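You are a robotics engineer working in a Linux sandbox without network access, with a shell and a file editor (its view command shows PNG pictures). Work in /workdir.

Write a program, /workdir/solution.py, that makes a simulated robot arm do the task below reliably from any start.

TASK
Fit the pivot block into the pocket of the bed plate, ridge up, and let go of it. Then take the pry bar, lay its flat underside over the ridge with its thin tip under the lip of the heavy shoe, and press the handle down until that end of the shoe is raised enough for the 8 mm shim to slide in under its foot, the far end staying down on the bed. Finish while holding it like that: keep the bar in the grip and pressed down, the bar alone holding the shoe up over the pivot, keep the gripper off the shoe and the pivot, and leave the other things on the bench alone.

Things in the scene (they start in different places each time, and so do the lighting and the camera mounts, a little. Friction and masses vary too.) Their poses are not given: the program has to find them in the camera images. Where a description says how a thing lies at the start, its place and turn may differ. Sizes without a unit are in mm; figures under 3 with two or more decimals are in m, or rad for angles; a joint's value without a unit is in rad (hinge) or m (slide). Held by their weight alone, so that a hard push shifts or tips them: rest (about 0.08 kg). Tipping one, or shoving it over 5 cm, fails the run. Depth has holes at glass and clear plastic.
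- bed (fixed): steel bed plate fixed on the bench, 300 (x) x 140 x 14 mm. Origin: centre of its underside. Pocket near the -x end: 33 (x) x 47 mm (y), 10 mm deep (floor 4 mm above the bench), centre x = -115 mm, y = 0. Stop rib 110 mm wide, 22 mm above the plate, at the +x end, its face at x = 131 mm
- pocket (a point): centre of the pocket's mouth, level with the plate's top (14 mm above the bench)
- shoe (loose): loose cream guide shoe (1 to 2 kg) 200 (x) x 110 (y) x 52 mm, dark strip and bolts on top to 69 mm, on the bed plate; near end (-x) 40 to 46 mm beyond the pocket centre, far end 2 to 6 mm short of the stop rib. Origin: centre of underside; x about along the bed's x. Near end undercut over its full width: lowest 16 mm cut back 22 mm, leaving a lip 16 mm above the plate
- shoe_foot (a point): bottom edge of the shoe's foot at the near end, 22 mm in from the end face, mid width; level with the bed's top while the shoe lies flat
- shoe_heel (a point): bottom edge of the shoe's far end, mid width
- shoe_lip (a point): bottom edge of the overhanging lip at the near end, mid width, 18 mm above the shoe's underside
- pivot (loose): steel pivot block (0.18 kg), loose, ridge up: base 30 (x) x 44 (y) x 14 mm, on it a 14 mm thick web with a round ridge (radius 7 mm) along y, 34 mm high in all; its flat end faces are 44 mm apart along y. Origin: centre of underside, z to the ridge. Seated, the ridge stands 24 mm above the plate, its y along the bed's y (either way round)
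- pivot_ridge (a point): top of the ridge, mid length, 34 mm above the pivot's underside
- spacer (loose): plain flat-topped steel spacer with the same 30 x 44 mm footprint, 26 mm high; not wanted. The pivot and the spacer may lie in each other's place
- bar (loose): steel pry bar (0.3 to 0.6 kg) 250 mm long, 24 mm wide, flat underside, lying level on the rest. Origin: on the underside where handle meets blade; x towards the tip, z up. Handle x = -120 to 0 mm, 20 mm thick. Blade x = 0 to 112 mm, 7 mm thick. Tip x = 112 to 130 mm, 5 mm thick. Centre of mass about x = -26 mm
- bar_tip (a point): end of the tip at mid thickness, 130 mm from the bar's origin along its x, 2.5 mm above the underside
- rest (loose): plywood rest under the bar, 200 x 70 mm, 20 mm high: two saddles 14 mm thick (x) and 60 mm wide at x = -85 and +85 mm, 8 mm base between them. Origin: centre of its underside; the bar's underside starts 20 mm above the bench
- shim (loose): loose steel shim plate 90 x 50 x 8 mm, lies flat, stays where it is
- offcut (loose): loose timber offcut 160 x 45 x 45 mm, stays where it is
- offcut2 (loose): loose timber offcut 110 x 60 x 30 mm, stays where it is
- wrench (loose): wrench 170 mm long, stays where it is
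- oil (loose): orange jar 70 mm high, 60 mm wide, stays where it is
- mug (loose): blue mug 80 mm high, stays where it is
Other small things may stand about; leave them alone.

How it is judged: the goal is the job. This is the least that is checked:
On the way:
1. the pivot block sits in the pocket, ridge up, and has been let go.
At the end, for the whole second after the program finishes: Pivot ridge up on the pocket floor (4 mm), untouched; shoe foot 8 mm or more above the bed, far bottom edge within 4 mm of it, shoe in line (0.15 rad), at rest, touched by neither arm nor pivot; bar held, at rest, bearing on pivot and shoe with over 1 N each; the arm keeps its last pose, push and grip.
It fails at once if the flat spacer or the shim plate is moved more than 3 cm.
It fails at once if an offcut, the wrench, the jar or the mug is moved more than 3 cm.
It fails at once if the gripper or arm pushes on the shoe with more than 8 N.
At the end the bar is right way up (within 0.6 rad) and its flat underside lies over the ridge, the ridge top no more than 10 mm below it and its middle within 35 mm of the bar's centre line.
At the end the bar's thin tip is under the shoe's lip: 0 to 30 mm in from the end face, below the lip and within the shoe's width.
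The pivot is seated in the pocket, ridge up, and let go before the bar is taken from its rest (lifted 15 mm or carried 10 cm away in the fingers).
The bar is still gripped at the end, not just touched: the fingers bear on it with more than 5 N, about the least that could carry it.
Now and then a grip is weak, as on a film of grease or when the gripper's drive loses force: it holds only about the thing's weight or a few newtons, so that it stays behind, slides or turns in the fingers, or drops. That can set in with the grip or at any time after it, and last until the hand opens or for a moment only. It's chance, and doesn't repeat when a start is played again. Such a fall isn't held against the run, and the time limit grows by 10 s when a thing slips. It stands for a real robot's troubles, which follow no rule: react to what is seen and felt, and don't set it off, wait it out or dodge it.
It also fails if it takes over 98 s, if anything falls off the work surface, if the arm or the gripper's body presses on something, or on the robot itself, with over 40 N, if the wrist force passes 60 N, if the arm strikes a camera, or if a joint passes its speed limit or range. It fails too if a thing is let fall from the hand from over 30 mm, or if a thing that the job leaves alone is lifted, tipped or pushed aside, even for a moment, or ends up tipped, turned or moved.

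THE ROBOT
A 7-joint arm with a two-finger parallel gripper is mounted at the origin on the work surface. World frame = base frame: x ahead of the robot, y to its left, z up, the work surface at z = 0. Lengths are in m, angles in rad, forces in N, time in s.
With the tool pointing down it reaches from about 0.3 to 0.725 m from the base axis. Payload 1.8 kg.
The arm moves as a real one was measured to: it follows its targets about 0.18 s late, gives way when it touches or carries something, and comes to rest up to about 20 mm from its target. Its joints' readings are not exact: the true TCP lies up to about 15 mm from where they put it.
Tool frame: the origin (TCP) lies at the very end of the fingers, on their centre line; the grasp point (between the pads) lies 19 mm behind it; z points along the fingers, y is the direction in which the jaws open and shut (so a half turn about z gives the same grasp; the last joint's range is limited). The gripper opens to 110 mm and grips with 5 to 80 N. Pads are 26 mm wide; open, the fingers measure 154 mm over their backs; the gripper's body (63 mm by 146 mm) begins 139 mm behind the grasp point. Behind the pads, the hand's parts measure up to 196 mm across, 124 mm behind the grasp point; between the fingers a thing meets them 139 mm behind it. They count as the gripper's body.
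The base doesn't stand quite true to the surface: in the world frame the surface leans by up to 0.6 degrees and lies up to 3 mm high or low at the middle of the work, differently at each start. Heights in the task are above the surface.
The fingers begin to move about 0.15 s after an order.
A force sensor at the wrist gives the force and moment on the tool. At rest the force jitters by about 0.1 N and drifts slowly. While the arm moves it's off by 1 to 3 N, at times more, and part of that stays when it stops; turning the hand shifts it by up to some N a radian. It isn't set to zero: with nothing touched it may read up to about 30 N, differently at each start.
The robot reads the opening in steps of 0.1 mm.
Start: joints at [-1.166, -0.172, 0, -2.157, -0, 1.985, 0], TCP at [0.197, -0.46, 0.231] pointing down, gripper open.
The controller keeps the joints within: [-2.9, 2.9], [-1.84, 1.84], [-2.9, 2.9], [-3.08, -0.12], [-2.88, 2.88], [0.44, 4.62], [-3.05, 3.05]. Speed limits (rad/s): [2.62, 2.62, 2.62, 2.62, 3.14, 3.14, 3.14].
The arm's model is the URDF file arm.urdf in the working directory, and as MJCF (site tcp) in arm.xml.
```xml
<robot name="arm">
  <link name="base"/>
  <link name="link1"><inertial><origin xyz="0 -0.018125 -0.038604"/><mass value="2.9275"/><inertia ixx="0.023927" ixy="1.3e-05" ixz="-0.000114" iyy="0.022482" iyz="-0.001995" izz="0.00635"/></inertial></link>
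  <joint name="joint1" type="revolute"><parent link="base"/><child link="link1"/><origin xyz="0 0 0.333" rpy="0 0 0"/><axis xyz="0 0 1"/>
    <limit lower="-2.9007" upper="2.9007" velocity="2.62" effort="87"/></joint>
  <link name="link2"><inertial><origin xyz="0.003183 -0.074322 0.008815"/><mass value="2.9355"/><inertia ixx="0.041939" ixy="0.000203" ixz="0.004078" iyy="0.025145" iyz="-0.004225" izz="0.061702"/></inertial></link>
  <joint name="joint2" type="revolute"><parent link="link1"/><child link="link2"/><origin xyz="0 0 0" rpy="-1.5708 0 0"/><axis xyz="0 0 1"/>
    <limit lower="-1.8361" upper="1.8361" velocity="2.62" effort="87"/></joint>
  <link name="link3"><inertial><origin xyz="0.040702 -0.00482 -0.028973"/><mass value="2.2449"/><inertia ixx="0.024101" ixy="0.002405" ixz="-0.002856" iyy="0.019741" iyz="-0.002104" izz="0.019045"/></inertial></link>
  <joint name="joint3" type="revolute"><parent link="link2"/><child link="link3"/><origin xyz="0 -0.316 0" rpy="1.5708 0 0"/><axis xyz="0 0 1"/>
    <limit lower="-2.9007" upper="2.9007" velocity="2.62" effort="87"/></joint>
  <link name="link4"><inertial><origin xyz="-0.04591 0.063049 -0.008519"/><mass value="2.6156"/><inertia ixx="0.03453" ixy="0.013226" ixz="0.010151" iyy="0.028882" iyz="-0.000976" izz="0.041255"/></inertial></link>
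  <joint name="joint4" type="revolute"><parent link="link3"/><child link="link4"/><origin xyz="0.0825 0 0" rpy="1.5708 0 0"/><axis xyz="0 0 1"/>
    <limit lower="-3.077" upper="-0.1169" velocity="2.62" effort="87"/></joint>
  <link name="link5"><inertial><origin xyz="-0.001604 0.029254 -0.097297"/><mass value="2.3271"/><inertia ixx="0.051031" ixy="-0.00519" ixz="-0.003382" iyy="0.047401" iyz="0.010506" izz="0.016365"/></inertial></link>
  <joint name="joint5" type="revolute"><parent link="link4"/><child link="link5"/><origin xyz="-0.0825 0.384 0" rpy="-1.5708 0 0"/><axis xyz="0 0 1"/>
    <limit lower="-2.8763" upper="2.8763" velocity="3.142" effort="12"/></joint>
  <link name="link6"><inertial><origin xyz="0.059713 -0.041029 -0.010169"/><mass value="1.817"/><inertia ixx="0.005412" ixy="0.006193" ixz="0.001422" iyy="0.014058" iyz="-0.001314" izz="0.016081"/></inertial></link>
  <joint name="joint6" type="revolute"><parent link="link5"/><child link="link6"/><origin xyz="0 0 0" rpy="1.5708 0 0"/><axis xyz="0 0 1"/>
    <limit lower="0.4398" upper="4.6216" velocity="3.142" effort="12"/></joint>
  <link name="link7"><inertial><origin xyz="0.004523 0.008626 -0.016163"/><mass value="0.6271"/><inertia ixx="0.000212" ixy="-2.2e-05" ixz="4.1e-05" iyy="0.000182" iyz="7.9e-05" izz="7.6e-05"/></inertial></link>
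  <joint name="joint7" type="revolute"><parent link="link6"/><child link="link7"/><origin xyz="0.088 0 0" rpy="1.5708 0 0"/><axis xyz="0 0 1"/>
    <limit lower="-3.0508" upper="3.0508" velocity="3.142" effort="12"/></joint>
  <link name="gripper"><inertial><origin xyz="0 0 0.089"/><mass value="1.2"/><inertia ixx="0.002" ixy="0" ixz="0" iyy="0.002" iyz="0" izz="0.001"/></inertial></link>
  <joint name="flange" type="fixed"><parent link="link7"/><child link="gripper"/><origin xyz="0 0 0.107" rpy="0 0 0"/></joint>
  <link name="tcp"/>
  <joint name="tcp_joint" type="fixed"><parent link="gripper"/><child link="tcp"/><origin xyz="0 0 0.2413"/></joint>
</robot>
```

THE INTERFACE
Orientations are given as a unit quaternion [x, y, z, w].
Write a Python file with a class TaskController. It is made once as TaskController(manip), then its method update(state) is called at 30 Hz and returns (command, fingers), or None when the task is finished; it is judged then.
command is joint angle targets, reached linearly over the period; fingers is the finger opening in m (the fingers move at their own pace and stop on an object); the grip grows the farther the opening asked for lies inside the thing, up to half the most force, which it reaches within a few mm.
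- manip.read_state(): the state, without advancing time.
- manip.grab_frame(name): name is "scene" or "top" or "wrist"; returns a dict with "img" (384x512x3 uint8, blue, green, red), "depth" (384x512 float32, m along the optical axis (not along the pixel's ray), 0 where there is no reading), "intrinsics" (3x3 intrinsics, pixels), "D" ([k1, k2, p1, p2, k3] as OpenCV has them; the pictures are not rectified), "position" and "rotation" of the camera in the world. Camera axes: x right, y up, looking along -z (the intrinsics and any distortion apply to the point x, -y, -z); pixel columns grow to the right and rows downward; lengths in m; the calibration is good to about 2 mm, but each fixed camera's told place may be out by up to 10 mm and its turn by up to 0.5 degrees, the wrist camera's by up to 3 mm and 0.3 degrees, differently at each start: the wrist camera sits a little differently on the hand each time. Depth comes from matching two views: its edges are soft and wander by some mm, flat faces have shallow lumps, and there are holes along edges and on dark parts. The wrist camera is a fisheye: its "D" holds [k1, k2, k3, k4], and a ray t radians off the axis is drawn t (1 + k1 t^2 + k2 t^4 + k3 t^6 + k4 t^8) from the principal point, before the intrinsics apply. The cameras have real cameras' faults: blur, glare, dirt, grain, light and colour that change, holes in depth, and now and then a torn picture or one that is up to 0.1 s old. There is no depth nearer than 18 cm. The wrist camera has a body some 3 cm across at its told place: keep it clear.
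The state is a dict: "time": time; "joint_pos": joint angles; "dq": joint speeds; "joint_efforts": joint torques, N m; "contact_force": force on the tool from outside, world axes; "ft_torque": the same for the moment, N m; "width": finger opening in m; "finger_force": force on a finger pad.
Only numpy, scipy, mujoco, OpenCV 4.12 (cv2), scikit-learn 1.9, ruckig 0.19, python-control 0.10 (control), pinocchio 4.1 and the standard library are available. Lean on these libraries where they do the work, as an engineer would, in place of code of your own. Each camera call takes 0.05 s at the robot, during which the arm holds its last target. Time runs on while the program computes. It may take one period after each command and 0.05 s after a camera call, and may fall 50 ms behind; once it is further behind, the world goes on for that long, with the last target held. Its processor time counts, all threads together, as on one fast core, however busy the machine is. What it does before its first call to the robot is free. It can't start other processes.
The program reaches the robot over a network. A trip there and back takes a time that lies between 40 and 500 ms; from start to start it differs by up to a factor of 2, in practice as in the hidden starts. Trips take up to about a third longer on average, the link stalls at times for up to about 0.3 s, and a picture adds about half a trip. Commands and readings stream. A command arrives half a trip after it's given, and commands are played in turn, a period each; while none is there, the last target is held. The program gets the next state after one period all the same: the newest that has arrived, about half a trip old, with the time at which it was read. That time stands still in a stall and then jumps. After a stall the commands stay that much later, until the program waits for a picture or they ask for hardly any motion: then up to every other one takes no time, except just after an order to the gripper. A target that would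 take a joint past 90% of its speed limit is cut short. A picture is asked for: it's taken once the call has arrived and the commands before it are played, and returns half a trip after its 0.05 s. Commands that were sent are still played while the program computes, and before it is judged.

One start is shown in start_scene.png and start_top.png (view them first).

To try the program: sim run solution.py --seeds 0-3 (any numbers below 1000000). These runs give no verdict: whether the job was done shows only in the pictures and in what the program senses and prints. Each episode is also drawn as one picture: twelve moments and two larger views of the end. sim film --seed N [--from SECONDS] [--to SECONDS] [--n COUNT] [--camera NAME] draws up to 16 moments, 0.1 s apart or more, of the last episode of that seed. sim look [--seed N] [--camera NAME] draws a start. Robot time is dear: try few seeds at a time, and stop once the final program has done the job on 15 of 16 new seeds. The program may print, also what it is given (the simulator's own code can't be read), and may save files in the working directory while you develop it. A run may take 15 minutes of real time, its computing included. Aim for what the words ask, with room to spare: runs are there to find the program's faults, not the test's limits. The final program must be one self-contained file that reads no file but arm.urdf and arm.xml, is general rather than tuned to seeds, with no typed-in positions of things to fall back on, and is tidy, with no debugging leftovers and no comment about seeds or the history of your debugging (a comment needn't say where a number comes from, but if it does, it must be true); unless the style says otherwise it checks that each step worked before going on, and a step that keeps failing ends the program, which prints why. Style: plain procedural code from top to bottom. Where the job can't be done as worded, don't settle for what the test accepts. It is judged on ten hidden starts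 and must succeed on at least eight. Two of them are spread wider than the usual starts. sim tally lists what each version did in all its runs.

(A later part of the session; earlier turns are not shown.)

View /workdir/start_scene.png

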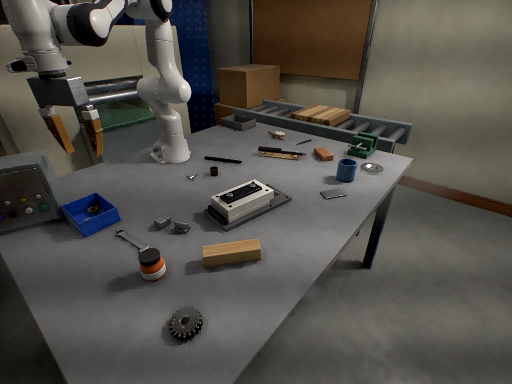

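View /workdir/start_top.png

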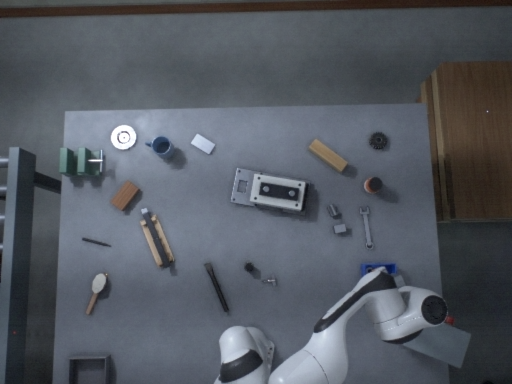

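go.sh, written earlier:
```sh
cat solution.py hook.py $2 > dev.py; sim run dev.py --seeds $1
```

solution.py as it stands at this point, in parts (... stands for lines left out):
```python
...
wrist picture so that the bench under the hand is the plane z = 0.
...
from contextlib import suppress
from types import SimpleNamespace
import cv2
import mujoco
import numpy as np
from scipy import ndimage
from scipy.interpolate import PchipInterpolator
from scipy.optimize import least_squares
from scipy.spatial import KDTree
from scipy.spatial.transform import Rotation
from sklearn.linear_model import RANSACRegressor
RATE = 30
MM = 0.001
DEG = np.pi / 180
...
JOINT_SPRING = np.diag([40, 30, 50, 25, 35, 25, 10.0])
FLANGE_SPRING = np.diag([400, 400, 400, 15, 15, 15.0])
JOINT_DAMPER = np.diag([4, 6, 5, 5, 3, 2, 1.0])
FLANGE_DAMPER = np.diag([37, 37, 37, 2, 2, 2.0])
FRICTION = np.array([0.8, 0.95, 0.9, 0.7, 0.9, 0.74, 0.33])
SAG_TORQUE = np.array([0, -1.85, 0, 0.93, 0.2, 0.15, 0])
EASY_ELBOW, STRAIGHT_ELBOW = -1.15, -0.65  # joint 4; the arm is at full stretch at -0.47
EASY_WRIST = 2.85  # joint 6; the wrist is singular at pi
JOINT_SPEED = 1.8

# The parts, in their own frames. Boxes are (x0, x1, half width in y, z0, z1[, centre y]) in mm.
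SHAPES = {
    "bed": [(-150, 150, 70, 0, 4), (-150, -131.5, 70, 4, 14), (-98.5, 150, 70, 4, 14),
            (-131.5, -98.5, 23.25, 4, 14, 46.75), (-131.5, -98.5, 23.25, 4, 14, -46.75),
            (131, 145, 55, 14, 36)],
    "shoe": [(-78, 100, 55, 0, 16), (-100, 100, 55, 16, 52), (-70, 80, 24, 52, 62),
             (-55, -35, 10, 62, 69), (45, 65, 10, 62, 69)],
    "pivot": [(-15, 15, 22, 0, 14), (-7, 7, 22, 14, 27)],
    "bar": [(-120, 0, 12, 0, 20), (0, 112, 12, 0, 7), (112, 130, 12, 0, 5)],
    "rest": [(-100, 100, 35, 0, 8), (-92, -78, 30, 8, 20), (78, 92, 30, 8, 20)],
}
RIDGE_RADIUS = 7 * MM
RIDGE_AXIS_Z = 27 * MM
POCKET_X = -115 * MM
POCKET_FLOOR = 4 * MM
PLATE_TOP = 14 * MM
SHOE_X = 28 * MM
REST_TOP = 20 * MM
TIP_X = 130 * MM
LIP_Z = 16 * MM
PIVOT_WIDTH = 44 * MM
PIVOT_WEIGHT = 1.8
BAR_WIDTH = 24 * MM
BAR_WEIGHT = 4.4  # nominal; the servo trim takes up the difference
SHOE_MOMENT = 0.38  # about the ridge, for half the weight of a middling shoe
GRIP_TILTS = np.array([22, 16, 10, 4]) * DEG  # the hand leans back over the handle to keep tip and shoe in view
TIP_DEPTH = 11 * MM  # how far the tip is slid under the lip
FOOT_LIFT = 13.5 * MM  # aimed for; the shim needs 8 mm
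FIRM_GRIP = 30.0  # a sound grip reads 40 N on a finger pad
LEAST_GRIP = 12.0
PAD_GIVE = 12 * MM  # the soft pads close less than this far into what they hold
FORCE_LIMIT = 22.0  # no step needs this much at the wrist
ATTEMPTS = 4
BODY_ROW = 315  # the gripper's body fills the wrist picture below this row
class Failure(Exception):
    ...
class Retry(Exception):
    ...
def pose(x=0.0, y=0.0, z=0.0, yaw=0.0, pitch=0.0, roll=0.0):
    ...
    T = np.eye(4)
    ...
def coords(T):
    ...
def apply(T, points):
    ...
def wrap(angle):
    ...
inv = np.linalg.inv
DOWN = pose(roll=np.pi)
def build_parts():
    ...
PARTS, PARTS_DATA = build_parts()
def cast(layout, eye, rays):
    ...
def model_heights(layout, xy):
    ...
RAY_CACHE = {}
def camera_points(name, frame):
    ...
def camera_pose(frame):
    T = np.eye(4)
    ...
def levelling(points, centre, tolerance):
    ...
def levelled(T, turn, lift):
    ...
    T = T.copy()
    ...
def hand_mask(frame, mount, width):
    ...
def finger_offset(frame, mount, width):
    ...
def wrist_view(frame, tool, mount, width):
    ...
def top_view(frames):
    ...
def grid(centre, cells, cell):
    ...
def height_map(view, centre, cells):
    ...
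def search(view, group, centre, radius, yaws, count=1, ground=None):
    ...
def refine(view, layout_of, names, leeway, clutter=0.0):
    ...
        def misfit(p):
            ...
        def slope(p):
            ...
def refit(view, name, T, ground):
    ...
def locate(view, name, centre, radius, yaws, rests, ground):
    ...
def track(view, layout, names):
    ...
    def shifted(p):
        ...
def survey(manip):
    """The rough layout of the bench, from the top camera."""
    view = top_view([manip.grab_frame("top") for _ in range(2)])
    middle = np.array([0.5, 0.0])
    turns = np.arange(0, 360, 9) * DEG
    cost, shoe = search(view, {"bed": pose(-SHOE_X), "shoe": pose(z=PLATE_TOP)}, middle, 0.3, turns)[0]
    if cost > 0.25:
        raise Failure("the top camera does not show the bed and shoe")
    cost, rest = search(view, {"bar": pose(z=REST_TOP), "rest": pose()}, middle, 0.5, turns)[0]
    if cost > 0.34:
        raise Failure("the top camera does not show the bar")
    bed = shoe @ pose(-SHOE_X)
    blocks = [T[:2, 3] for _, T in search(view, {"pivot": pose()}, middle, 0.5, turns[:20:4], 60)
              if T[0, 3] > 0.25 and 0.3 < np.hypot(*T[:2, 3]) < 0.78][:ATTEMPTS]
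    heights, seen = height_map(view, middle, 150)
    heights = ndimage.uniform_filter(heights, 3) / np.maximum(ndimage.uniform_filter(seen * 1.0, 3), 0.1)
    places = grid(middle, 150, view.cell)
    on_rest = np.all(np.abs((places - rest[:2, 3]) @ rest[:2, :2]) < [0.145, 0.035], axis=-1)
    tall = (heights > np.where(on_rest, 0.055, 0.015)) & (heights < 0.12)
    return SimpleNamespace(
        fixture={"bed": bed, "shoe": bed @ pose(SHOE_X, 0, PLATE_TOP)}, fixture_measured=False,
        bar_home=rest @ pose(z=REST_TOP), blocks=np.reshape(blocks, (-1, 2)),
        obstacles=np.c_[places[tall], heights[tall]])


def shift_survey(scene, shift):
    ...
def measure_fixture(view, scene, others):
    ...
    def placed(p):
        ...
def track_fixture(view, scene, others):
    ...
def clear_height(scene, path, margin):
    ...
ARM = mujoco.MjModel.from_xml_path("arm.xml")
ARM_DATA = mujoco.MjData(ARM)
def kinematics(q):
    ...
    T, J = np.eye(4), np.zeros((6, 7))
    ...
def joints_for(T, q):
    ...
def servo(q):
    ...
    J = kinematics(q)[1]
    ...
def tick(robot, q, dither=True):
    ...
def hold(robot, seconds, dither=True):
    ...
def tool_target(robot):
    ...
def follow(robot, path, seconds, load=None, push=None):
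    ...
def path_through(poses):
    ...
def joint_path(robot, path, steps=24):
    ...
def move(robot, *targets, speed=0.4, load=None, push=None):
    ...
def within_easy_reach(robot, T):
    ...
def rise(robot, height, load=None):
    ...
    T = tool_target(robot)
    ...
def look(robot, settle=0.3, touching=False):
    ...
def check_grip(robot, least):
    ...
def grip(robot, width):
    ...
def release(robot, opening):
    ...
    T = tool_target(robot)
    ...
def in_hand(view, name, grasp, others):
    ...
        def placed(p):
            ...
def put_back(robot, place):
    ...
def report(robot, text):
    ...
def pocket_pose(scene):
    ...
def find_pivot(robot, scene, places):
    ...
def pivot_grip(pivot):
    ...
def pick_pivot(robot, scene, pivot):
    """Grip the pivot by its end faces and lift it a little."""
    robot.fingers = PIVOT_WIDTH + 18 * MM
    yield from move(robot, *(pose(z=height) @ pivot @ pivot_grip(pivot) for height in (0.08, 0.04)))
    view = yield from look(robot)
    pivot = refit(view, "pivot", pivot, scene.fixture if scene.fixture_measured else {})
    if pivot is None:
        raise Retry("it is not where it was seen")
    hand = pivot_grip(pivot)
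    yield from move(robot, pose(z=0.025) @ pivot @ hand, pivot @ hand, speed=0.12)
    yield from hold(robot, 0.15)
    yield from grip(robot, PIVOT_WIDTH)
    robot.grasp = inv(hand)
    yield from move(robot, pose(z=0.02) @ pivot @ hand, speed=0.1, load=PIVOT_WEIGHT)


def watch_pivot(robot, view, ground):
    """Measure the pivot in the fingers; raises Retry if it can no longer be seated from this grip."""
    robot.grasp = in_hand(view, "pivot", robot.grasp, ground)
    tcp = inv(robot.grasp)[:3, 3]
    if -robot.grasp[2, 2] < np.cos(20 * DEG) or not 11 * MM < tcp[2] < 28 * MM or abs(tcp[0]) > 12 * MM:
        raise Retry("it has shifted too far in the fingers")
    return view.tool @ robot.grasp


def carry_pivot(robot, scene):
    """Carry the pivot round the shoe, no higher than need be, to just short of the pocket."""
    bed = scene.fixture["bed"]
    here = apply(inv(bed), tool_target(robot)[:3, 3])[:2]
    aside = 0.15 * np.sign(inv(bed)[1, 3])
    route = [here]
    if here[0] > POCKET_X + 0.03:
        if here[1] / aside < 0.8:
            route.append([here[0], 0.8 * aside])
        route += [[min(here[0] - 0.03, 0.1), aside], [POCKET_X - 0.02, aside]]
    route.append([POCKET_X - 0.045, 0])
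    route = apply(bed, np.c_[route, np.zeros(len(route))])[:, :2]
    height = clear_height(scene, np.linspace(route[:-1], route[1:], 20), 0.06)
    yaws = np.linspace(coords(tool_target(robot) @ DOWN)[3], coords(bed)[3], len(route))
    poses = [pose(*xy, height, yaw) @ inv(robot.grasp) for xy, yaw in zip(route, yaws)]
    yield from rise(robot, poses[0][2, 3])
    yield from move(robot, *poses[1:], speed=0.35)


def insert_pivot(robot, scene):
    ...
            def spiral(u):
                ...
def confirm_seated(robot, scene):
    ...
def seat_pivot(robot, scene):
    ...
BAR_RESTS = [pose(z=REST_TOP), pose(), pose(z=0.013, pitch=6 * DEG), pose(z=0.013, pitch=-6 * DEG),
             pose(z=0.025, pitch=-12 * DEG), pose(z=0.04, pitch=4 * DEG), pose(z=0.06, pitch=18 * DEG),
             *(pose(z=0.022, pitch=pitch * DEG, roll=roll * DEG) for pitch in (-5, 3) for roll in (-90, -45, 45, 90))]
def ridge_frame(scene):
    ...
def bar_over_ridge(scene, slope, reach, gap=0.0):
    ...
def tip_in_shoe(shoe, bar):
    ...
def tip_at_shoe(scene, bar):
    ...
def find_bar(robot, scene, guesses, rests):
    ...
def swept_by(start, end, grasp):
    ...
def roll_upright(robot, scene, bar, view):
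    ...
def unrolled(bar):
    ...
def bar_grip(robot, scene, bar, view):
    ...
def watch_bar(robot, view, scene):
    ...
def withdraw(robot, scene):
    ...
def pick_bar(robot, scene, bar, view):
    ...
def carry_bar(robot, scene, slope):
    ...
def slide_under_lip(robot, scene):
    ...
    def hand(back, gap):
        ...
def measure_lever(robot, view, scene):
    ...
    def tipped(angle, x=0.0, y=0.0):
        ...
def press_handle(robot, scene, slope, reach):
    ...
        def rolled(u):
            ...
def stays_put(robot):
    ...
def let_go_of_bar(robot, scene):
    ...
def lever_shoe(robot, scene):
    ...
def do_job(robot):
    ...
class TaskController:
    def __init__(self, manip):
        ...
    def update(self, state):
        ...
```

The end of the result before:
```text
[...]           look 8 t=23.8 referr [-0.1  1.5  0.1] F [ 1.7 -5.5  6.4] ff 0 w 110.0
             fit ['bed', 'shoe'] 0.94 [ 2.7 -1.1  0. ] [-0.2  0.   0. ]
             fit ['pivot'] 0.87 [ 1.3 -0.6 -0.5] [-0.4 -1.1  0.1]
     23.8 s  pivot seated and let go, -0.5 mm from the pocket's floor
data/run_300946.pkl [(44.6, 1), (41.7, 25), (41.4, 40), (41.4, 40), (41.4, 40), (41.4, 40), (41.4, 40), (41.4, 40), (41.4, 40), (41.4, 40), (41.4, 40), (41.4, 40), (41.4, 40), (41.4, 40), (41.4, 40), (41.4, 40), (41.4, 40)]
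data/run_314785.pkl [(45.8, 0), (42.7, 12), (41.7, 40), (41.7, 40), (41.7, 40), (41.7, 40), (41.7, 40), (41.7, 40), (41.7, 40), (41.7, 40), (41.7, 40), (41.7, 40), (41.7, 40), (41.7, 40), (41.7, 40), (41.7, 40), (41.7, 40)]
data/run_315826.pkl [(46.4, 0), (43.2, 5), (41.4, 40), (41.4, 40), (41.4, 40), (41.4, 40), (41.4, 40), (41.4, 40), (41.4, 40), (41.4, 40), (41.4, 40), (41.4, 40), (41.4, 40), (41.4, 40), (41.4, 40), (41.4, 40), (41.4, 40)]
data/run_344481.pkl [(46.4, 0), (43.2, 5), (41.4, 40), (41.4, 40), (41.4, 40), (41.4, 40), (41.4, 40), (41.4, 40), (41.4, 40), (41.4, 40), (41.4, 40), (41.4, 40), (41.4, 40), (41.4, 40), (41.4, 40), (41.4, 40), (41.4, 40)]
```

```bash
cd /workdir; python - <<'E'
exec(open('ed.py').read())
rep('''    robot.grasp = in_hand(view, "pivot", robot.grasp, ground)
    tcp =''','''    grasp = in_hand(view, "pivot", robot.grasp, ground)
    if abs(coords(inv(robot.grasp) @ grasp)[4]) < 5 * DEG:  # smaller turns are noise: fit the slide alone
        held = view.tool @ robot.grasp
        layout, _ = refine(view, lambda p: {**ground, "pivot": held @ pose(p[0], 0, p[1])}, ["pivot"], [4 * MM] * 2)
        grasp = inv(view.tool) @ layout["pivot"]
    robot.grasp = grasp
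    tcp =''')
rep('''    hand = pivot_grip(pivot)
    yield from move(robot, pose(z=0.025)''','''    if pivot[2, 2] > np.cos(6 * DEG):
        web = apply(pivot, [0, 0, 0.02])
        pivot = pose(*(web - [0, 0, 0.02]), coords(pivot)[3])
    hand = pivot_grip(pivot)
    yield from move(robot, pose(z=0.025)''')
save()
E
cat > aim.py <<'E'

# ---- development only: deliberate aiming error, stop after the pivot
_OFF={300946:(3,0),314785:(-3,0),315826:(0,3),344481:(2.7,-2.7)}
_pp=pocket_pose
def pocket_pose(scene):
    return _pp(scene)@pose(*(np.array(_OFF[int(_TOP[0]['position'][0]*1e6)])*MM*bool(_R.held)))
def lever_shoe(robot,scene):
    raise Failure('test ends')
    yield
E
sh go.sh 101-104 aim.py > o.txt; awk '/picked up/{p=1} /ran \(/{print;p=0} p' o.txt | grep -v "'bed'" | cut -c1-130
```

```text
seed 101: ran (29.44 s, 2.11 s of it while the program computed)
      8.6 s  pivot picked up
          look 3 t=14.1 referr [-1.1  0.1  0.9] F [  7.8 -12.9  -5.1] ff 40 w 41.4
             fit ['pivot'] 0.91 [0.3 0.  0.1] [-0.  -0.3 -0. ]
             fit ['pivot'] 0.92 [ 0.1 -0.  -0.2] [-0.  0. -0.]
          look 4 t=16.2 referr [ 0.5 -1.5  0.7] F [  7.6 -12.8  -5. ] ff 40 w 41.4
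             fit ['pivot'] 0.94 [ 0.3 -0.  -0.1] [-0.1 -1.5 -0. ]
             fit ['pivot'] 0.92 [-0.1  0.  -0.1] [0. 0. 0.]
          look 5 t=17.6 referr [-0.  -0.7 -0.2] F [  7.5 -13.   -5.1] ff 40 w 41.4
             fit ['pivot'] 0.93 [0.1 0.  0.1] [-0.  -0.6 -0. ]
             fit ['pivot'] 0.92 [ 0.1  0.  -0. ] [-0.  0. -0.]
          look 6 t=18.9 referr [ 0.6 -0.3  0.1] F [  7.8 -12.9  -4.9] ff 40 w 41.4
             fit ['pivot'] 0.93 [-0.4  0.   0.3] [-0.   0.9  0. ]
             fit ['pivot'] 0.93 [-0.2  0.   0.4] [-0.  0.  0.]
          look 7 t=20.9 referr [ 1.1 -0.1  8.8] F [  6.7 -12.9   1.8] ff 40 w 41.4
     20.9 s  the pivot is caught on the rim; feeling for the pocket
          look 8 t=25.6 referr [-0.7  1.8 -0.7] F [  7.7 -12.4  -2.7] ff 40 w 41.4
             fit ['pivot'] 0.95 [ 0.5 -0.   0.1] [-0.  -1.5  0. ]
          look 9 t=27.7 referr [ 0.2  2.3 -0. ] F [  7.7 -13.3  -3.6] ff 0 w 110.0
             fit ['pivot'] 0.83 [ 1.6 -1.7 -0. ] [ 1.7  3.4 -2.4]
             fit ['pivot'] 0.84 [0. 0. 0.] [ 0.  0. -0.]
     27.7 s  pivot seated and let go, -0.0 mm from the pocket's floor
     27.7 s  giving up: test ends
    data/run_300946.pkl
seed 102: ran (35.31 s, 2.74 s of it while the program computed)
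     12.2 s  pivot picked up
          look 4 t=19.5 referr [-1.  -1.7  1.8] F [ 7.5 -5.7 -2.9] ff 40 w 41.7
             fit ['pivot'] 0.93 [-0.1 -0.   0.4] [0.  0.2 0. ]
             fit ['pivot'] 0.93 [0.2 0.  0.8] [-0.  0.  0.]
          look 5 t=22.5 referr [1.3 0.4 1.2] F [ 7.7 -5.4 -2.9] ff 40 w 41.7
             fit ['pivot'] 0.93 [-0.1  0.  -0.2] [ 0. -0.  0.]
             fit ['pivot'] 0.94 [-0.1  0.  -0.3] [0. 0. 0.]
          look 6 t=23.8 referr [ 0.5 -0.8  0.2] F [ 7.7 -6.  -3.1] ff 40 w 41.7
             fit ['pivot'] 0.94 [-0.  -0.  -0.3] [0.  0.1 0. ]
             fit ['pivot'] 0.94 [ 0.  -0.  -0.1] [0. 0. 0.]
          look 7 t=25.0 referr [-0.1 -0.4 -0.1] F [ 7.8 -5.8 -3. ] ff 40 w 41.7
             fit ['pivot'] 0.94 [-0.1  0.   0. ] [ 0.  0. -0.]
             fit ['pivot'] 0.94 [-0.  -0.   0.1] [ 0.  0. -0.]
          look 8 t=26.9 referr [2.1 0.3 9.5] F [ 6.4 -5.9  5.1] ff 40 w 41.7
     26.9 s  the pivot is caught on the rim; feeling for the pocket
          look 9 t=31.6 referr [-0.2 -1.1 -0.4] F [ 7.8 -6.5 -0. ] ff 40 w 41.7
             fit ['pivot'] 0.94 [ 0.1 -0.   0.3] [ 0. -0.  0.]
          look 10 t=33.5 referr [-0.2  1.1  0.1] F [ 7.1 -5.5 -1.2] ff 0 w 110.0
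             fit ['pivot'] 0.89 [-1.   0.5  0.2] [-0.1  0.   2.1]
     33.5 s  pivot seated and let go, +0.2 mm from the pocket's floor
     33.5 s  giving up: test ends
    data/run_314785.pkl
seed 103: ran (29.2 s, 2.17 s of it while the program computed)
     10.0 s  pivot picked up
          look 3 t=15.1 referr [-1.2 -1.  -0.5] F [ 1.6 -0.   7.2] ff 40 w 38.6
             fit ['pivot'] 0.92 [-0.3 -0.   0.2] [ 0.   1.7 -0. ]
             fit ['pivot'] 0.91 [-0.   0.  -0.1] [-0.  0. -0.]
          look 4 t=17.2 referr [ 0.7 -1.3 -0.2] F [ 1.7 -0.3  7.5] ff 40 w 38.6
             fit ['pivot'] 0.95 [-0.3 -0.  -0. ] [ 0.   2.1 -0. ]
             fit ['pivot'] 0.93 [ 0.1  0.  -0.2] [-0.  0.  0.]
          look 5 t=18.7 referr [ 0.   0.1 -0.2] F [ 1.8 -0.1  7.5] ff 40 w 38.6
             fit ['pivot'] 0.95 [-0.4  0.   0.2] [-0.   1.6 -0. ]
             fit ['pivot'] 0.93 [-0.1  0.  -0.1] [0. 0. 0.]
          look 6 t=20.6 referr [ 1.8 -0.4  8.9] F [ 0.6 -0.4 14. ] ff 40 w 38.7
     20.6 s  the pivot is caught on the rim; feeling for the pocket
          look 7 t=25.4 referr [-1.7 -1.1 -0.6] F [ 1.1 -0.6 10.6] ff 40 w 38.6
             fit ['pivot'] 0.95 [0.2 0.  0.7] [ 0.  -0.1  0. ]
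          look 8 t=27.5 referr [-0.4  1.   0.5] F [2.3 0.3 9.3] ff 0 w 110.0
             fit ['pivot'] 0.89 [ 1.4  2.  -0. ] [ 1.9 -0.9  0.2]
     27.5 s  pivot seated and let go, -0.0 mm from the pocket's floor
     27.5 s  giving up: test ends
    data/run_315826.pkl
seed 104: ran (30.0 s, 2.02 s of it while the program computed)
      7.7 s  pivot picked up
          look 3 t=13.8 referr [-1.1 -0.9 -0.1] F [ 1.4 -5.3  4.5] ff 40 w 41.4
             fit ['pivot'] 0.92 [-0.2 -0.  -0.2] [0.  0.7 0. ]
             fit ['pivot'] 0.93 [ 0.   0.  -0.2] [-0.  0.  0.]
          look 4 t=16.8 referr [ 0.7 -0.4  0.8] F [ 1.2 -5.5  4.5] ff 40 w 41.4
             fit ['pivot'] 0.94 [0.1 0.  0.1] [-0.  -0.6  0. ]
             fit ['pivot'] 0.94 [-0.   0.   0.1] [0. 0. 0.]
          look 5 t=18.2 referr [ 0.5 -0.7 -0.3] F [ 1.3 -5.6  4.4] ff 40 w 41.4
             fit ['pivot'] 0.94 [-0.1  0.   0.1] [-0.   0.5 -0. ]
             fit ['pivot'] 0.94 [ 0.1  0.  -0.1] [0. 0. 0.]
          look 6 t=19.6 referr [ 0.  -0.  -0.3] F [ 1.4 -5.6  4.2] ff 40 w 41.4
             fit ['pivot'] 0.94 [-0.3  0.   0. ] [-0.   0.8 -0. ]
             fit ['pivot'] 0.95 [-0.1  0.   0.2] [-0.  0. -0.]
          look 7 t=21.6 referr [1.4 0.2 9.7] F [ 0.5 -5.6 12.1] ff 40 w 41.4
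     21.6 s  the pivot is caught on the rim; feeling for the pocket
          look 8 t=26.4 referr [1.9 1.  0.3] F [ 2.1 -6.   7.2] ff 40 w 41.4
             fit ['pivot'] 0.94 [-0.3  0.   0.1] [-0.   0.7 -0. ]
          look 9 t=28.4 referr [0.2 1.9 0.4] F [ 1.6 -5.5  6.4] ff 0 w 110.0
             fit ['pivot'] 0.87 [ 2.1 -1.8 -0.1] [-0.5  2.3 -1. ]
     28.4 s  pivot seated and let go, -0.1 mm from the pocket's floor
     28.4 s  giving up: test ends
    data/run_344481.pkl
seed 101 drawn, picture: /workdir/pics/film_55_101.png
seed 102 drawn, picture: /workdir/pics/film_55_102.png
seed 103 drawn, picture: /workdir/pics/film_55_103.png
seed 104 drawn, picture: /workdir/pics/film_55_104.png
4 run
```

```bash
cd /workdir; cat > t8.py <<'E'
from solution import *
np.set_printoptions(precision=2,suppress=True,linewidth=200)
rb=SimpleNamespace(q=np.array([.3,.1,0,-2.2,0,2.3,1.2]),level=(np.eye(3),0))
def q_at(T):
    try: return joint_path(rb,path_through([tool_target(rb),T])[0])[-1]
    except Failure: return None
for r in .26,.28,.3,.32,.34,.36: print(r,[None if (q:=q_at(pose(r,0,z,-1.5)@DOWN)) is None else q[3].round(2) for z in (.016,.066,.13)])
for yaw in -2.1,-1.85,-1.57,-1.1:
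  for y in -.2,-.05,.1,.16:
    row=[]
    for x in .42,.5,.6,.66,.7,.73:
        bed=pose(x,y,0,yaw); sc=SimpleNamespace(fixture={'bed':bed,'pivot':bed@pose(POCKET_X,0,.004)})
        for t in GRIP_TILTS:
            h=pose(-.021,0,-.002,pitch=-t)@DOWN
            if within_easy_reach(rb,bar_over_ridge(sc,-2*DEG,.055)@h): break
        ok=all(q_at(T) is not None for T in (bar_over_ridge(sc,-3*DEG,.055)@h,bar_over_ridge(sc,23*DEG,-.02,.05)@h,pocket_pose(sc)@pose(-.04,0,.1)@DOWN))
        row.append(f"{t/DEG:3.0f}{' ' if ok else '!'}")
    print(yaw,y,*row)
E
python t8.py
```

```text
0.26 [None, None, np.float64(-3.0)]
0.28 [None, None, np.float64(-2.95)]
0.3 [None, np.float64(-2.99), np.float64(-2.9)]
0.32 [np.float64(-2.97), np.float64(-2.93), np.float64(-2.85)]
0.34 [np.float64(-2.91), np.float64(-2.88), np.float64(-2.8)]
0.36 [np.float64(-2.85), np.float64(-2.82), np.float64(-2.74)]
-2.1 -0.2  22   22   10    4    4!   4!
-2.1 -0.05  22   22    4    4    4!   4!
-2.1 0.1  22   16    4    4!   4!   4!
-2.1 0.16  22   10    4!   4!   4!   4!
-1.85 -0.2  22   22   22   16    4    4 
-1.85 -0.05  22   22   22    4    4    4!
-1.85 0.1  22   22    4    4!   4!   4!
-1.85 0.16  22   16    4    4!   4!   4!
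-1.57 -0.2  22   22   22   22   22   22 
-1.57 -0.05  22   22   22   22   22    4 
-1.57 0.1  22   22   22   10    4    4!
-1.57 0.16  22   22   10    4    4!   4!
-1.1 -0.2   4   22   22   22   22   22 
-1.1 -0.05  22   22   22   22   22   22 
-1.1 0.1  22   22   22   22   22   22 
-1.1 0.16  22   22   22   22   22   22
```

```bash
cd /workdir; python - <<'E'
exec(open('ed.py').read())
rep('''    height = clear_height(scene, np.linspace(route[:-1], route[1:], 20), 0.06)
''','''    route[1:, 0] = np.maximum(route[1:, 0], NEAREST_X)
    height = clear_height(scene, np.linspace(route[:-1], route[1:], 20), 0.06)
''')
rep("JOINT_SPEED = 1.8\n","JOINT_SPEED = 1.8\nNEAREST_X = 0.33  # nearer the base than this, a low hand folds the elbow to its limit\n")
rep("        obstacles=np.c_[places[tall], heights[tall]])","        obstacles=np.c_[places[tall], heights[tall]], bar_hand=None, empty_force=None, bar_weight=None)")
save()
E
echo "GRIP_TILTS=np.array([4])*DEG" > tilt.py; sh go.sh 2,6,105 tilt.py > o.txt; awk '/bar picked up/{p=1} /ran \(/{print;p=0} /peaks/{print} p' o.txt | cut -c1-140
```

```text
seed 2: ran (41.37 s, 3.87 s of it while the program computed)
  peaks (forces smoothed over 0.04 s; joint_speed as a share of its limit): {'wrist_N': 7.61, 'joint_speed': 0.57}
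     26.7 s  bar picked up
          look 11 t=31.8 referr [-0.3  1.  -2.5] F [ -0.6  -2.7 -15.8] ff 40 w 21.8
             fit ['bar'] 0.98 [ 0.6 -0.  -0.5] [ 0.  -0.2 -0. ]
             fit ['bed', 'shoe', 'pivot'] 0.96 [ 1.7 -0.8  0. ] [0.2 0.  0. ]
          look 12 t=33.4 referr [-1.8 -1.5  1. ] F [ -0.5  -2.4 -15.4] ff 40 w 21.8
             fit ['bar'] 0.99 [-0.1  0.  -0. ] [ 0.   0.1 -0. ]
             fit ['bed', 'shoe', 'pivot'] 0.97 [-0.3  0.9  0. ] [0.5 0.  0. ]
          look 13 t=35.5 referr [1.2 1.  0.4] F [ -0.3  -2.7 -15.8] ff 40 w 21.8
             fit ['bar'] 0.98 [-0.  0.  0.] [ 0.  0. -0.]
             fit ['bed', 'shoe', 'pivot'] 0.93 [-0.8 -0.9  0. ] [-0.5  0.   0. ]
     35.5 s  tip 12.5 mm under the lip
          look 14 t=38.9 referr [-1.1 -3.  -2.3] F [-0.8 -4.6 -9.6] ff 40 w 21.8
             fit ['bar'] 0.99 [-0.4 -0.2  0.7] [ 0.2 -1.3 -0. ]
             fit ['bed', 'pivot', 'shoe'] 0.96 [-1.8  2.   0. ] [-0.2  0.   0. ]
             fit ['shoe'] 0.98 [-0.6 -0.2  0.6] [-0.   0.4  0. ]
             fit ['shoe'] 0.97 [-0.1 -0.1  8.6] [-0.   4.9  0. ]
     38.9 s  foot 15.7 mm up, tip 18.3 mm in, bar -0.5 mm from the ridge, hand pressing 0.6 N, grip 40 N
     39.9 s  done: the bar holds the shoe up
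    data/run_314052.pkl
seed 6: ran (46.34 s, 5.25 s of it while the program computed)
  peaks (forces smoothed over 0.04 s; joint_speed as a share of its limit): {'wrist_N': 6.5, 'joint_speed': 0.5}
     27.0 s  bar picked up
          look 11 t=33.8 referr [ 0.4 -1.3 -3.3] F [-3.8 10.  -3.6] ff 40 w 21.2
             fit ['bar'] 0.98 [ 0.5 -0.1 -0.5] [ 0.  -0.1 -0. ]
             fit ['bed', 'shoe', 'pivot'] 0.97 [ 1.8 -2.5  0. ] [-0.3  0.   0. ]
          look 12 t=35.4 referr [-1.7 -0.3 -0.4] F [-4.  10.1 -3.8] ff 40 w 21.2
             fit ['bar'] 0.99 [-0.1 -0.3  0. ] [ 0.1 -0.  -0. ]
             fit ['bed', 'shoe', 'pivot'] 0.98 [0.1 0.6 0. ] [0.2 0.  0. ]
          look 13 t=37.8 referr [0.9 0.2 0.1] F [-3.9 10.  -3.7] ff 40 w 21.2
             fit ['bar'] 0.98 [0.2 0.5 0.1] [-0.2  0.   0. ]
             fit ['bed', 'shoe', 'pivot'] 0.96 [-0.1 -0.1  0. ] [-0.  0.  0.]
     37.8 s  tip 13.0 mm under the lip
          look 14 t=41.4 referr [-1.1 -1.5 -2.5] F [-4.   8.5  1.5] ff 40 w 21.2
             fit ['bar'] 0.99 [ 0.2 -0.1  0.8] [ 0.2 -2.5 -0. ]
             fit ['bed', 'pivot', 'shoe'] 0.96 [-3.2  2.7  0. ] [0.4 0.  0. ]
             fit ['shoe'] 0.94 [-0.4  0.1  0.6] [ 0.   0.4 -0. ]
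             fit ['shoe'] 0.94 [0.1 0.1 9.5] [ 0.   5.4 -0. ]
     41.4 s  foot 16.8 mm up, tip 17.9 mm in, bar -0.3 mm from the ridge, hand pressing 0.5 N, grip 40 N
          look 15 t=44.0 referr [-2.4 -2.7 -6.1] F [-4.2  8.5  1.8] ff 40 w 21.2
             fit ['bar'] 1.00 [ 0.8 -0.3  1.4] [-0.3 -3.1 -0. ]
             fit ['bed', 'pivot', 'shoe'] 0.95 [ 0.7 -0.3  0. ] [-0.1  0.   0. ]
             fit ['shoe'] 0.77 [ 0.6  0.3 -0.8] [-0.  -0.5  0. ]
             fit ['shoe'] 0.77 [0.8 0.2 6.2] [0.  3.6 0. ]
     44.0 s  foot 11.1 mm up, tip 16.4 mm in, bar -0.7 mm from the ridge, hand pressing 0.8 N, grip 40 N
     44.9 s  done: the bar holds the shoe up
    data/run_351687.pkl
seed 105: ran (43.88 s, 4.6 s of it while the program computed)
  peaks (forces smoothed over 0.04 s; joint_speed as a share of its limit): {'wrist_N': 5.95, 'joint_speed': 0.48}
     27.9 s  bar picked up
          look 11 t=33.9 referr [ 0.5 -0.1 -1.6] F [ 3.3  1.8 -0. ] ff 40 w 21.8
             fit ['bar'] 0.98 [ 0.3 -0.1 -0.5] [ 0.  -0.1 -0. ]
             fit ['bed', 'shoe', 'pivot'] 0.97 [ 1.6 -1.6  0. ] [-0.2  0.   0. ]
          look 12 t=35.3 referr [-1.4 -1.  -0.5] F [3.5 1.5 0.1] ff 40 w 21.8
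             fit ['bar'] 0.99 [ 0.1 -0.  -0.1] [-0. -0.  0.]
             fit ['bed', 'shoe', 'pivot'] 0.98 [-0.1 -0.1  0. ] [0.1 0.  0. ]
          look 13 t=37.1 referr [0.4 0.5 0.8] F [3.4 1.8 0.3] ff 40 w 21.8
             fit ['bar'] 0.98 [ 0.2 -0.1  0.1] [ 0. -0. -0.]
             fit ['bed', 'shoe', 'pivot'] 0.95 [0.1 0.  0. ] [0.2 0.  0. ]
     37.1 s  tip 12.5 mm under the lip
          look 14 t=41.0 referr [-0.  -0.8 -0.5] F [4.2 1.7 6.3] ff 40 w 21.8
             fit ['bar'] 0.99 [ 0.1 -0.1  0.5] [ 0.5 -1.1 -0. ]
             fit ['bed', 'pivot', 'shoe'] 0.95 [-3.   3.3  0. ] [0.2 0.  0. ]
             fit ['shoe'] 0.97 [-0.3 -0.6  0.6] [-0.   0.3  0. ]
             fit ['shoe'] 0.97 [ 0.1 -0.6  8.5] [-0.   4.9 -0. ]
     41.0 s  foot 15.1 mm up, tip 17.5 mm in, bar -0.4 mm from the ridge, hand pressing 1.6 N, grip 40 N
     42.3 s  done: the bar holds the shoe up
    data/run_319641.pkl
seed 2 drawn, picture: /workdir/pics/film_58_2.png
seed 6 drawn, picture: /workdir/pics/film_58_6.png
seed 105 drawn, picture: /workdir/pics/film_58_105.png
3 run
```

```bash
cd /workdir; awk 'length>120' solution.py; md5sum solution.py; sim run solution.py --seeds 200-207 > b.txt; grep -v "printed:\|picked up\|drawn" b.txt | sed 's/peaks (forces.*limit)://'
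```

```text
177af7b342daaa540bbc2457055fb6bf  solution.py
seed 200: ran (44.34 s, 4.57 s of it while the program computed)
   {'wrist_N': 8.59, 'joint_speed': 0.51}
     20.9 s  pivot seated and let go, +0.3 mm from the pocket's floor
     38.0 s  tip 13.1 mm under the lip
     41.8 s  foot 15.4 mm up, tip 18.0 mm in, bar -0.4 mm from the ridge, hand pressing 1.6 N, grip 40 N
     42.8 s  done: the bar holds the shoe up
seed 201: ran (42.43 s, 3.64 s of it while the program computed)
   {'wrist_N': 6.01, 'joint_speed': 0.47}
     19.9 s  pivot seated and let go, +0.2 mm from the pocket's floor
     36.5 s  tip 12.4 mm under the lip
     40.1 s  foot 15.4 mm up, tip 16.8 mm in, bar -0.4 mm from the ridge, hand pressing 1.3 N, grip 40 N
     41.0 s  done: the bar holds the shoe up
seed 202: ran (40.67 s, 3.97 s of it while the program computed)
   {'wrist_N': 5.51, 'joint_speed': 0.47}
     19.9 s  pivot seated and let go, -0.3 mm from the pocket's floor
     34.3 s  tip 12.3 mm under the lip
     38.0 s  foot 13.6 mm up, tip 15.2 mm in, bar -0.6 mm from the ridge, hand pressing 0.1 N, grip 40 N
     39.2 s  done: the bar holds the shoe up
seed 203: ran (43.86 s, 4.24 s of it while the program computed)
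   {'wrist_N': 14.88, 'joint_speed': 0.46}
     21.1 s  pivot seated and let go, +0.1 mm from the pocket's floor
     37.6 s  tip 12.6 mm under the lip
     41.4 s  foot 11.3 mm up, tip 16.2 mm in, bar -0.6 mm from the ridge, hand pressing 3.2 N, grip 40 N
     42.5 s  done: the bar holds the shoe up
seed 204: ran (43.58 s, 4.07 s of it while the program computed)
   {'wrist_N': 5.74, 'joint_speed': 0.53}
     21.1 s  pivot seated and let go, +0.3 mm from the pocket's floor
     37.5 s  tip 11.8 mm under the lip
     41.0 s  foot 14.4 mm up, tip 18.0 mm in, bar -0.7 mm from the ridge, hand pressing 1.1 N, grip 40 N
     42.2 s  done: the bar holds the shoe up
seed 205: ran (58.84 s, 4.73 s of it while the program computed)
   {'wrist_N': 6.7, 'joint_speed': 0.59}
     12.0 s  pivot: the grip is only 5 N
     34.5 s  pivot seated and let go, -0.5 mm from the pocket's floor
     52.6 s  tip 12.5 mm under the lip
     56.2 s  foot 13.6 mm up, tip 18.2 mm in, bar -0.7 mm from the ridge, hand pressing 2.2 N, grip 40 N
     57.2 s  done: the bar holds the shoe up
seed 206: ran (53.07 s, 5.99 s of it while the program computed)
   {'wrist_N': 6.05, 'joint_speed': 0.49}
     20.8 s  pivot seated and let go, -1.2 mm from the pocket's floor
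     28.4 s  bar: it has shifted too far in the fingers
     46.9 s  tip 12.2 mm under the lip
     50.6 s  foot 14.8 mm up, tip 17.2 mm in, bar -0.7 mm from the ridge, hand pressing 2.3 N, grip 40 N
     51.6 s  done: the bar holds the shoe up
seed 207: ran (42.58 s, 3.88 s of it while the program computed)
   {'wrist_N': 6.31, 'joint_speed': 0.55}
     20.7 s  pivot seated and let go, -0.1 mm from the pocket's floor
     36.5 s  tip 12.4 mm under the lip
     40.0 s  foot 13.6 mm up, tip 17.3 mm in, bar -0.5 mm from the ridge, hand pressing 2.5 N, grip 40 N
     41.1 s  done: the bar holds the shoe up
8 run
```

View /workdir/pics/film_66_203.png

```bash
cd /workdir; grep drawn b.txt; rm -f data/run_*; sh go.sh 203 > o.txt; cut -c1-130 o.txt | grep -v "fit \["; python - <<'E'
import pickle,glob,numpy as np
from solution import *
log,fr,top=pickle.load(open(glob.glob('data/run_*')[0],'rb'))
F=np.array([l[0]['contact_force'] for l in log]); F-=F[0]; n=np.linalg.norm(F,axis=1)
for i in np.flatnonzero(n>7.5)[::2]: print(round(log[i][0]['time'],2),F[i].round(1),kinematics(log[i][0]['joint_pos'])[0][:3,3].round(3),round(log[i][0]['width'],4))
E
```

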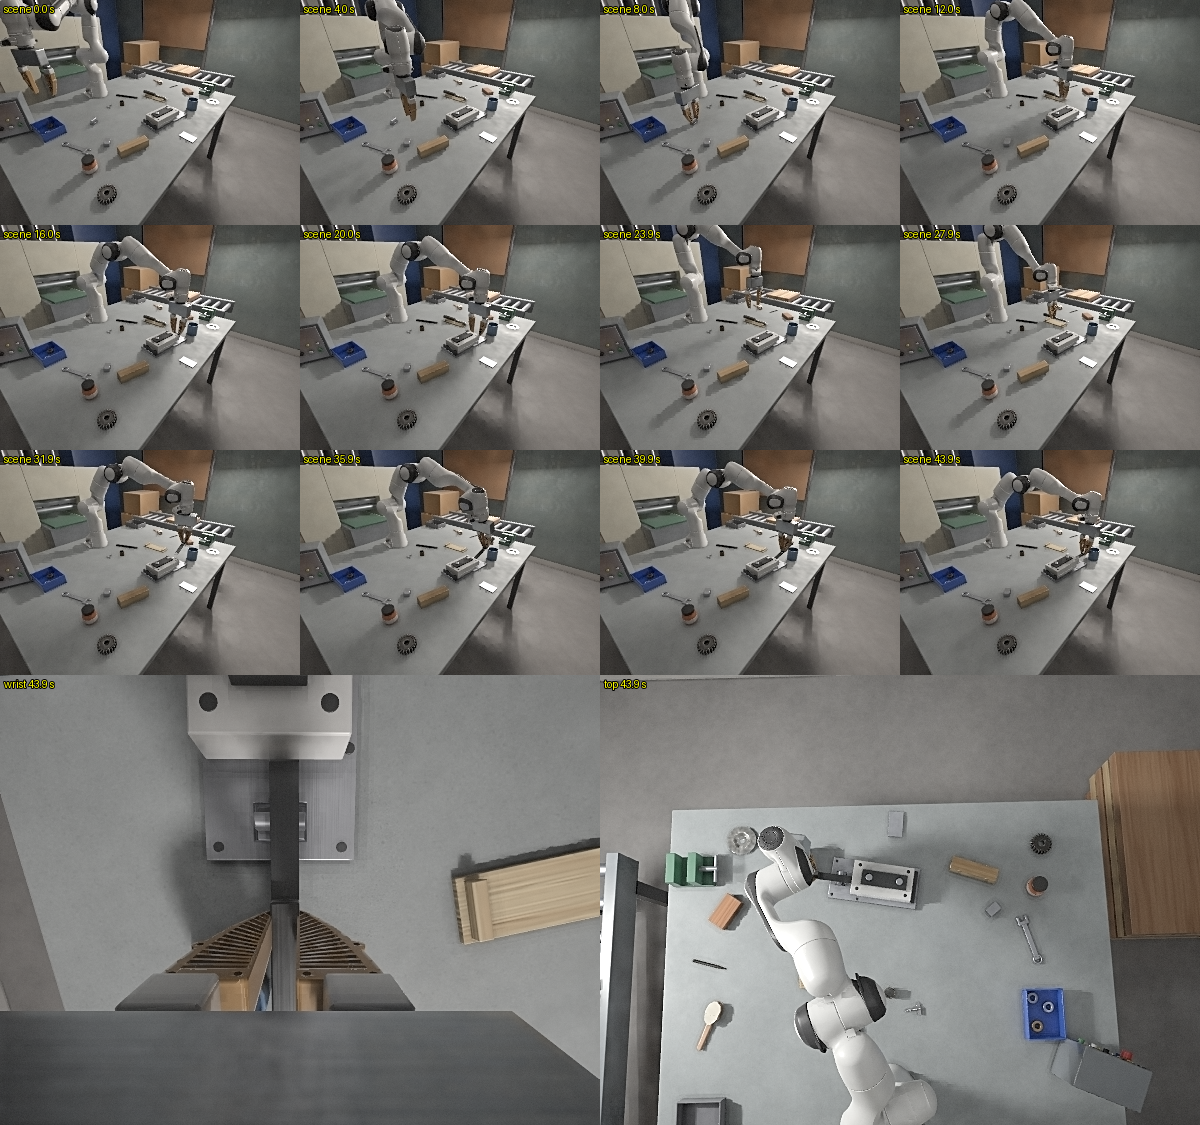

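```text
seed 200 drawn, picture: /workdir/pics/film_66_200.png
seed 201 drawn, picture: /workdir/pics/film_66_201.png
seed 202 drawn, picture: /workdir/pics/film_66_202.png
seed 203 drawn, picture: /workdir/pics/film_66_203.png
seed 204 drawn, picture: /workdir/pics/film_66_204.png
seed 205 drawn, picture: /workdir/pics/film_66_205.png
seed 206 drawn, picture: /workdir/pics/film_66_206.png
seed 207 drawn, picture: /workdir/pics/film_66_207.png
seed 203: ran (46.78 s, 5.11 s of it while the program computed)
  peaks (forces smoothed over 0.04 s; joint_speed as a share of its limit): {'wrist_N': 6.78, 'joint_speed': 0.46}
  printed:
          look 0 t=2.9 referr [-0.3  1.4  0.1] F [-5.   9.2  3.4] ff 0 w 110.0
          look 1 t=6.1 referr [-0.8 -0.   1.1] F [-5.2  9.6  3.3] ff 0 w 62.0
          look 2 t=8.6 referr [0.6 0.5 0.5] F [-4.9  9.9  1.5] ff 40 w 41.5
      8.6 s  pivot picked up
          look 3 t=13.9 referr [-0.5  0.2 -1.2] F [-5.4  9.4  1.6] ff 40 w 41.5
          look 4 t=15.9 referr [ 2.6 -1.4 -1.2] F [-5.1  9.6  1.4] ff 40 w 41.5
          look 5 t=17.4 referr [ 0.6  1.7 -0.9] F [-4.9  9.8  1.5] ff 40 w 41.5
          look 6 t=18.8 referr [-0.3 -0.8 -0.3] F [-5.   9.6  1.6] ff 40 w 41.5
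          look 7 t=20.0 referr [ 0.1 -0.1  0.2] F [-5.3  9.4  1.5] ff 40 w 41.5
          look 8 t=21.9 referr [-1.2 -0.6 -0.6] F [-4.8  9.4  2.4] ff 40 w 41.5
          look 9 t=23.9 referr [-2.3  0.6  2.1] F [-5.2  9.4  3.1] ff 0 w 110.0
     23.9 s  pivot seated and let go, +0.6 mm from the pocket's floor
          look 10 t=26.4 referr [ 1.6 -2.   0.9] F [-4.4  8.9  3.3] ff 0 w 110.0
          look 11 t=28.1 referr [1.7 0.7 0.3] F [-5.1  9.5  3.5] ff 0 w 44.0
          look 12 t=30.8 referr [-0.1 -0.5 -0.7] F [-4.9  9.8 -1.1] ff 40 w 21.8
     30.8 s  bar picked up
          look 13 t=37.0 referr [ 0.1 -0.1 -3.1] F [-4.9  9.9 -1.2] ff 40 w 21.8
          look 14 t=38.5 referr [-1.8 -0.3 -0.6] F [-4.8  9.6 -1.1] ff 40 w 21.8
          look 15 t=40.7 referr [ 1.2 -0.3 -0.1] F [-5.   9.8 -1.1] ff 40 w 21.8
     40.7 s  tip 13.7 mm under the lip
          look 16 t=44.3 referr [-1.8 -3.6 -1. ] F [-5.6  8.1  4.7] ff 40 w 21.8
     44.3 s  foot 15.2 mm up, tip 17.3 mm in, bar -0.6 mm from the ridge, hand pressing 1.3 N, grip 40 N
     45.4 s  done: the bar holds the shoe up
    data/run_337380.pkl
seed 203 drawn, picture: /workdir/pics/film_67_203.png
1 run
```

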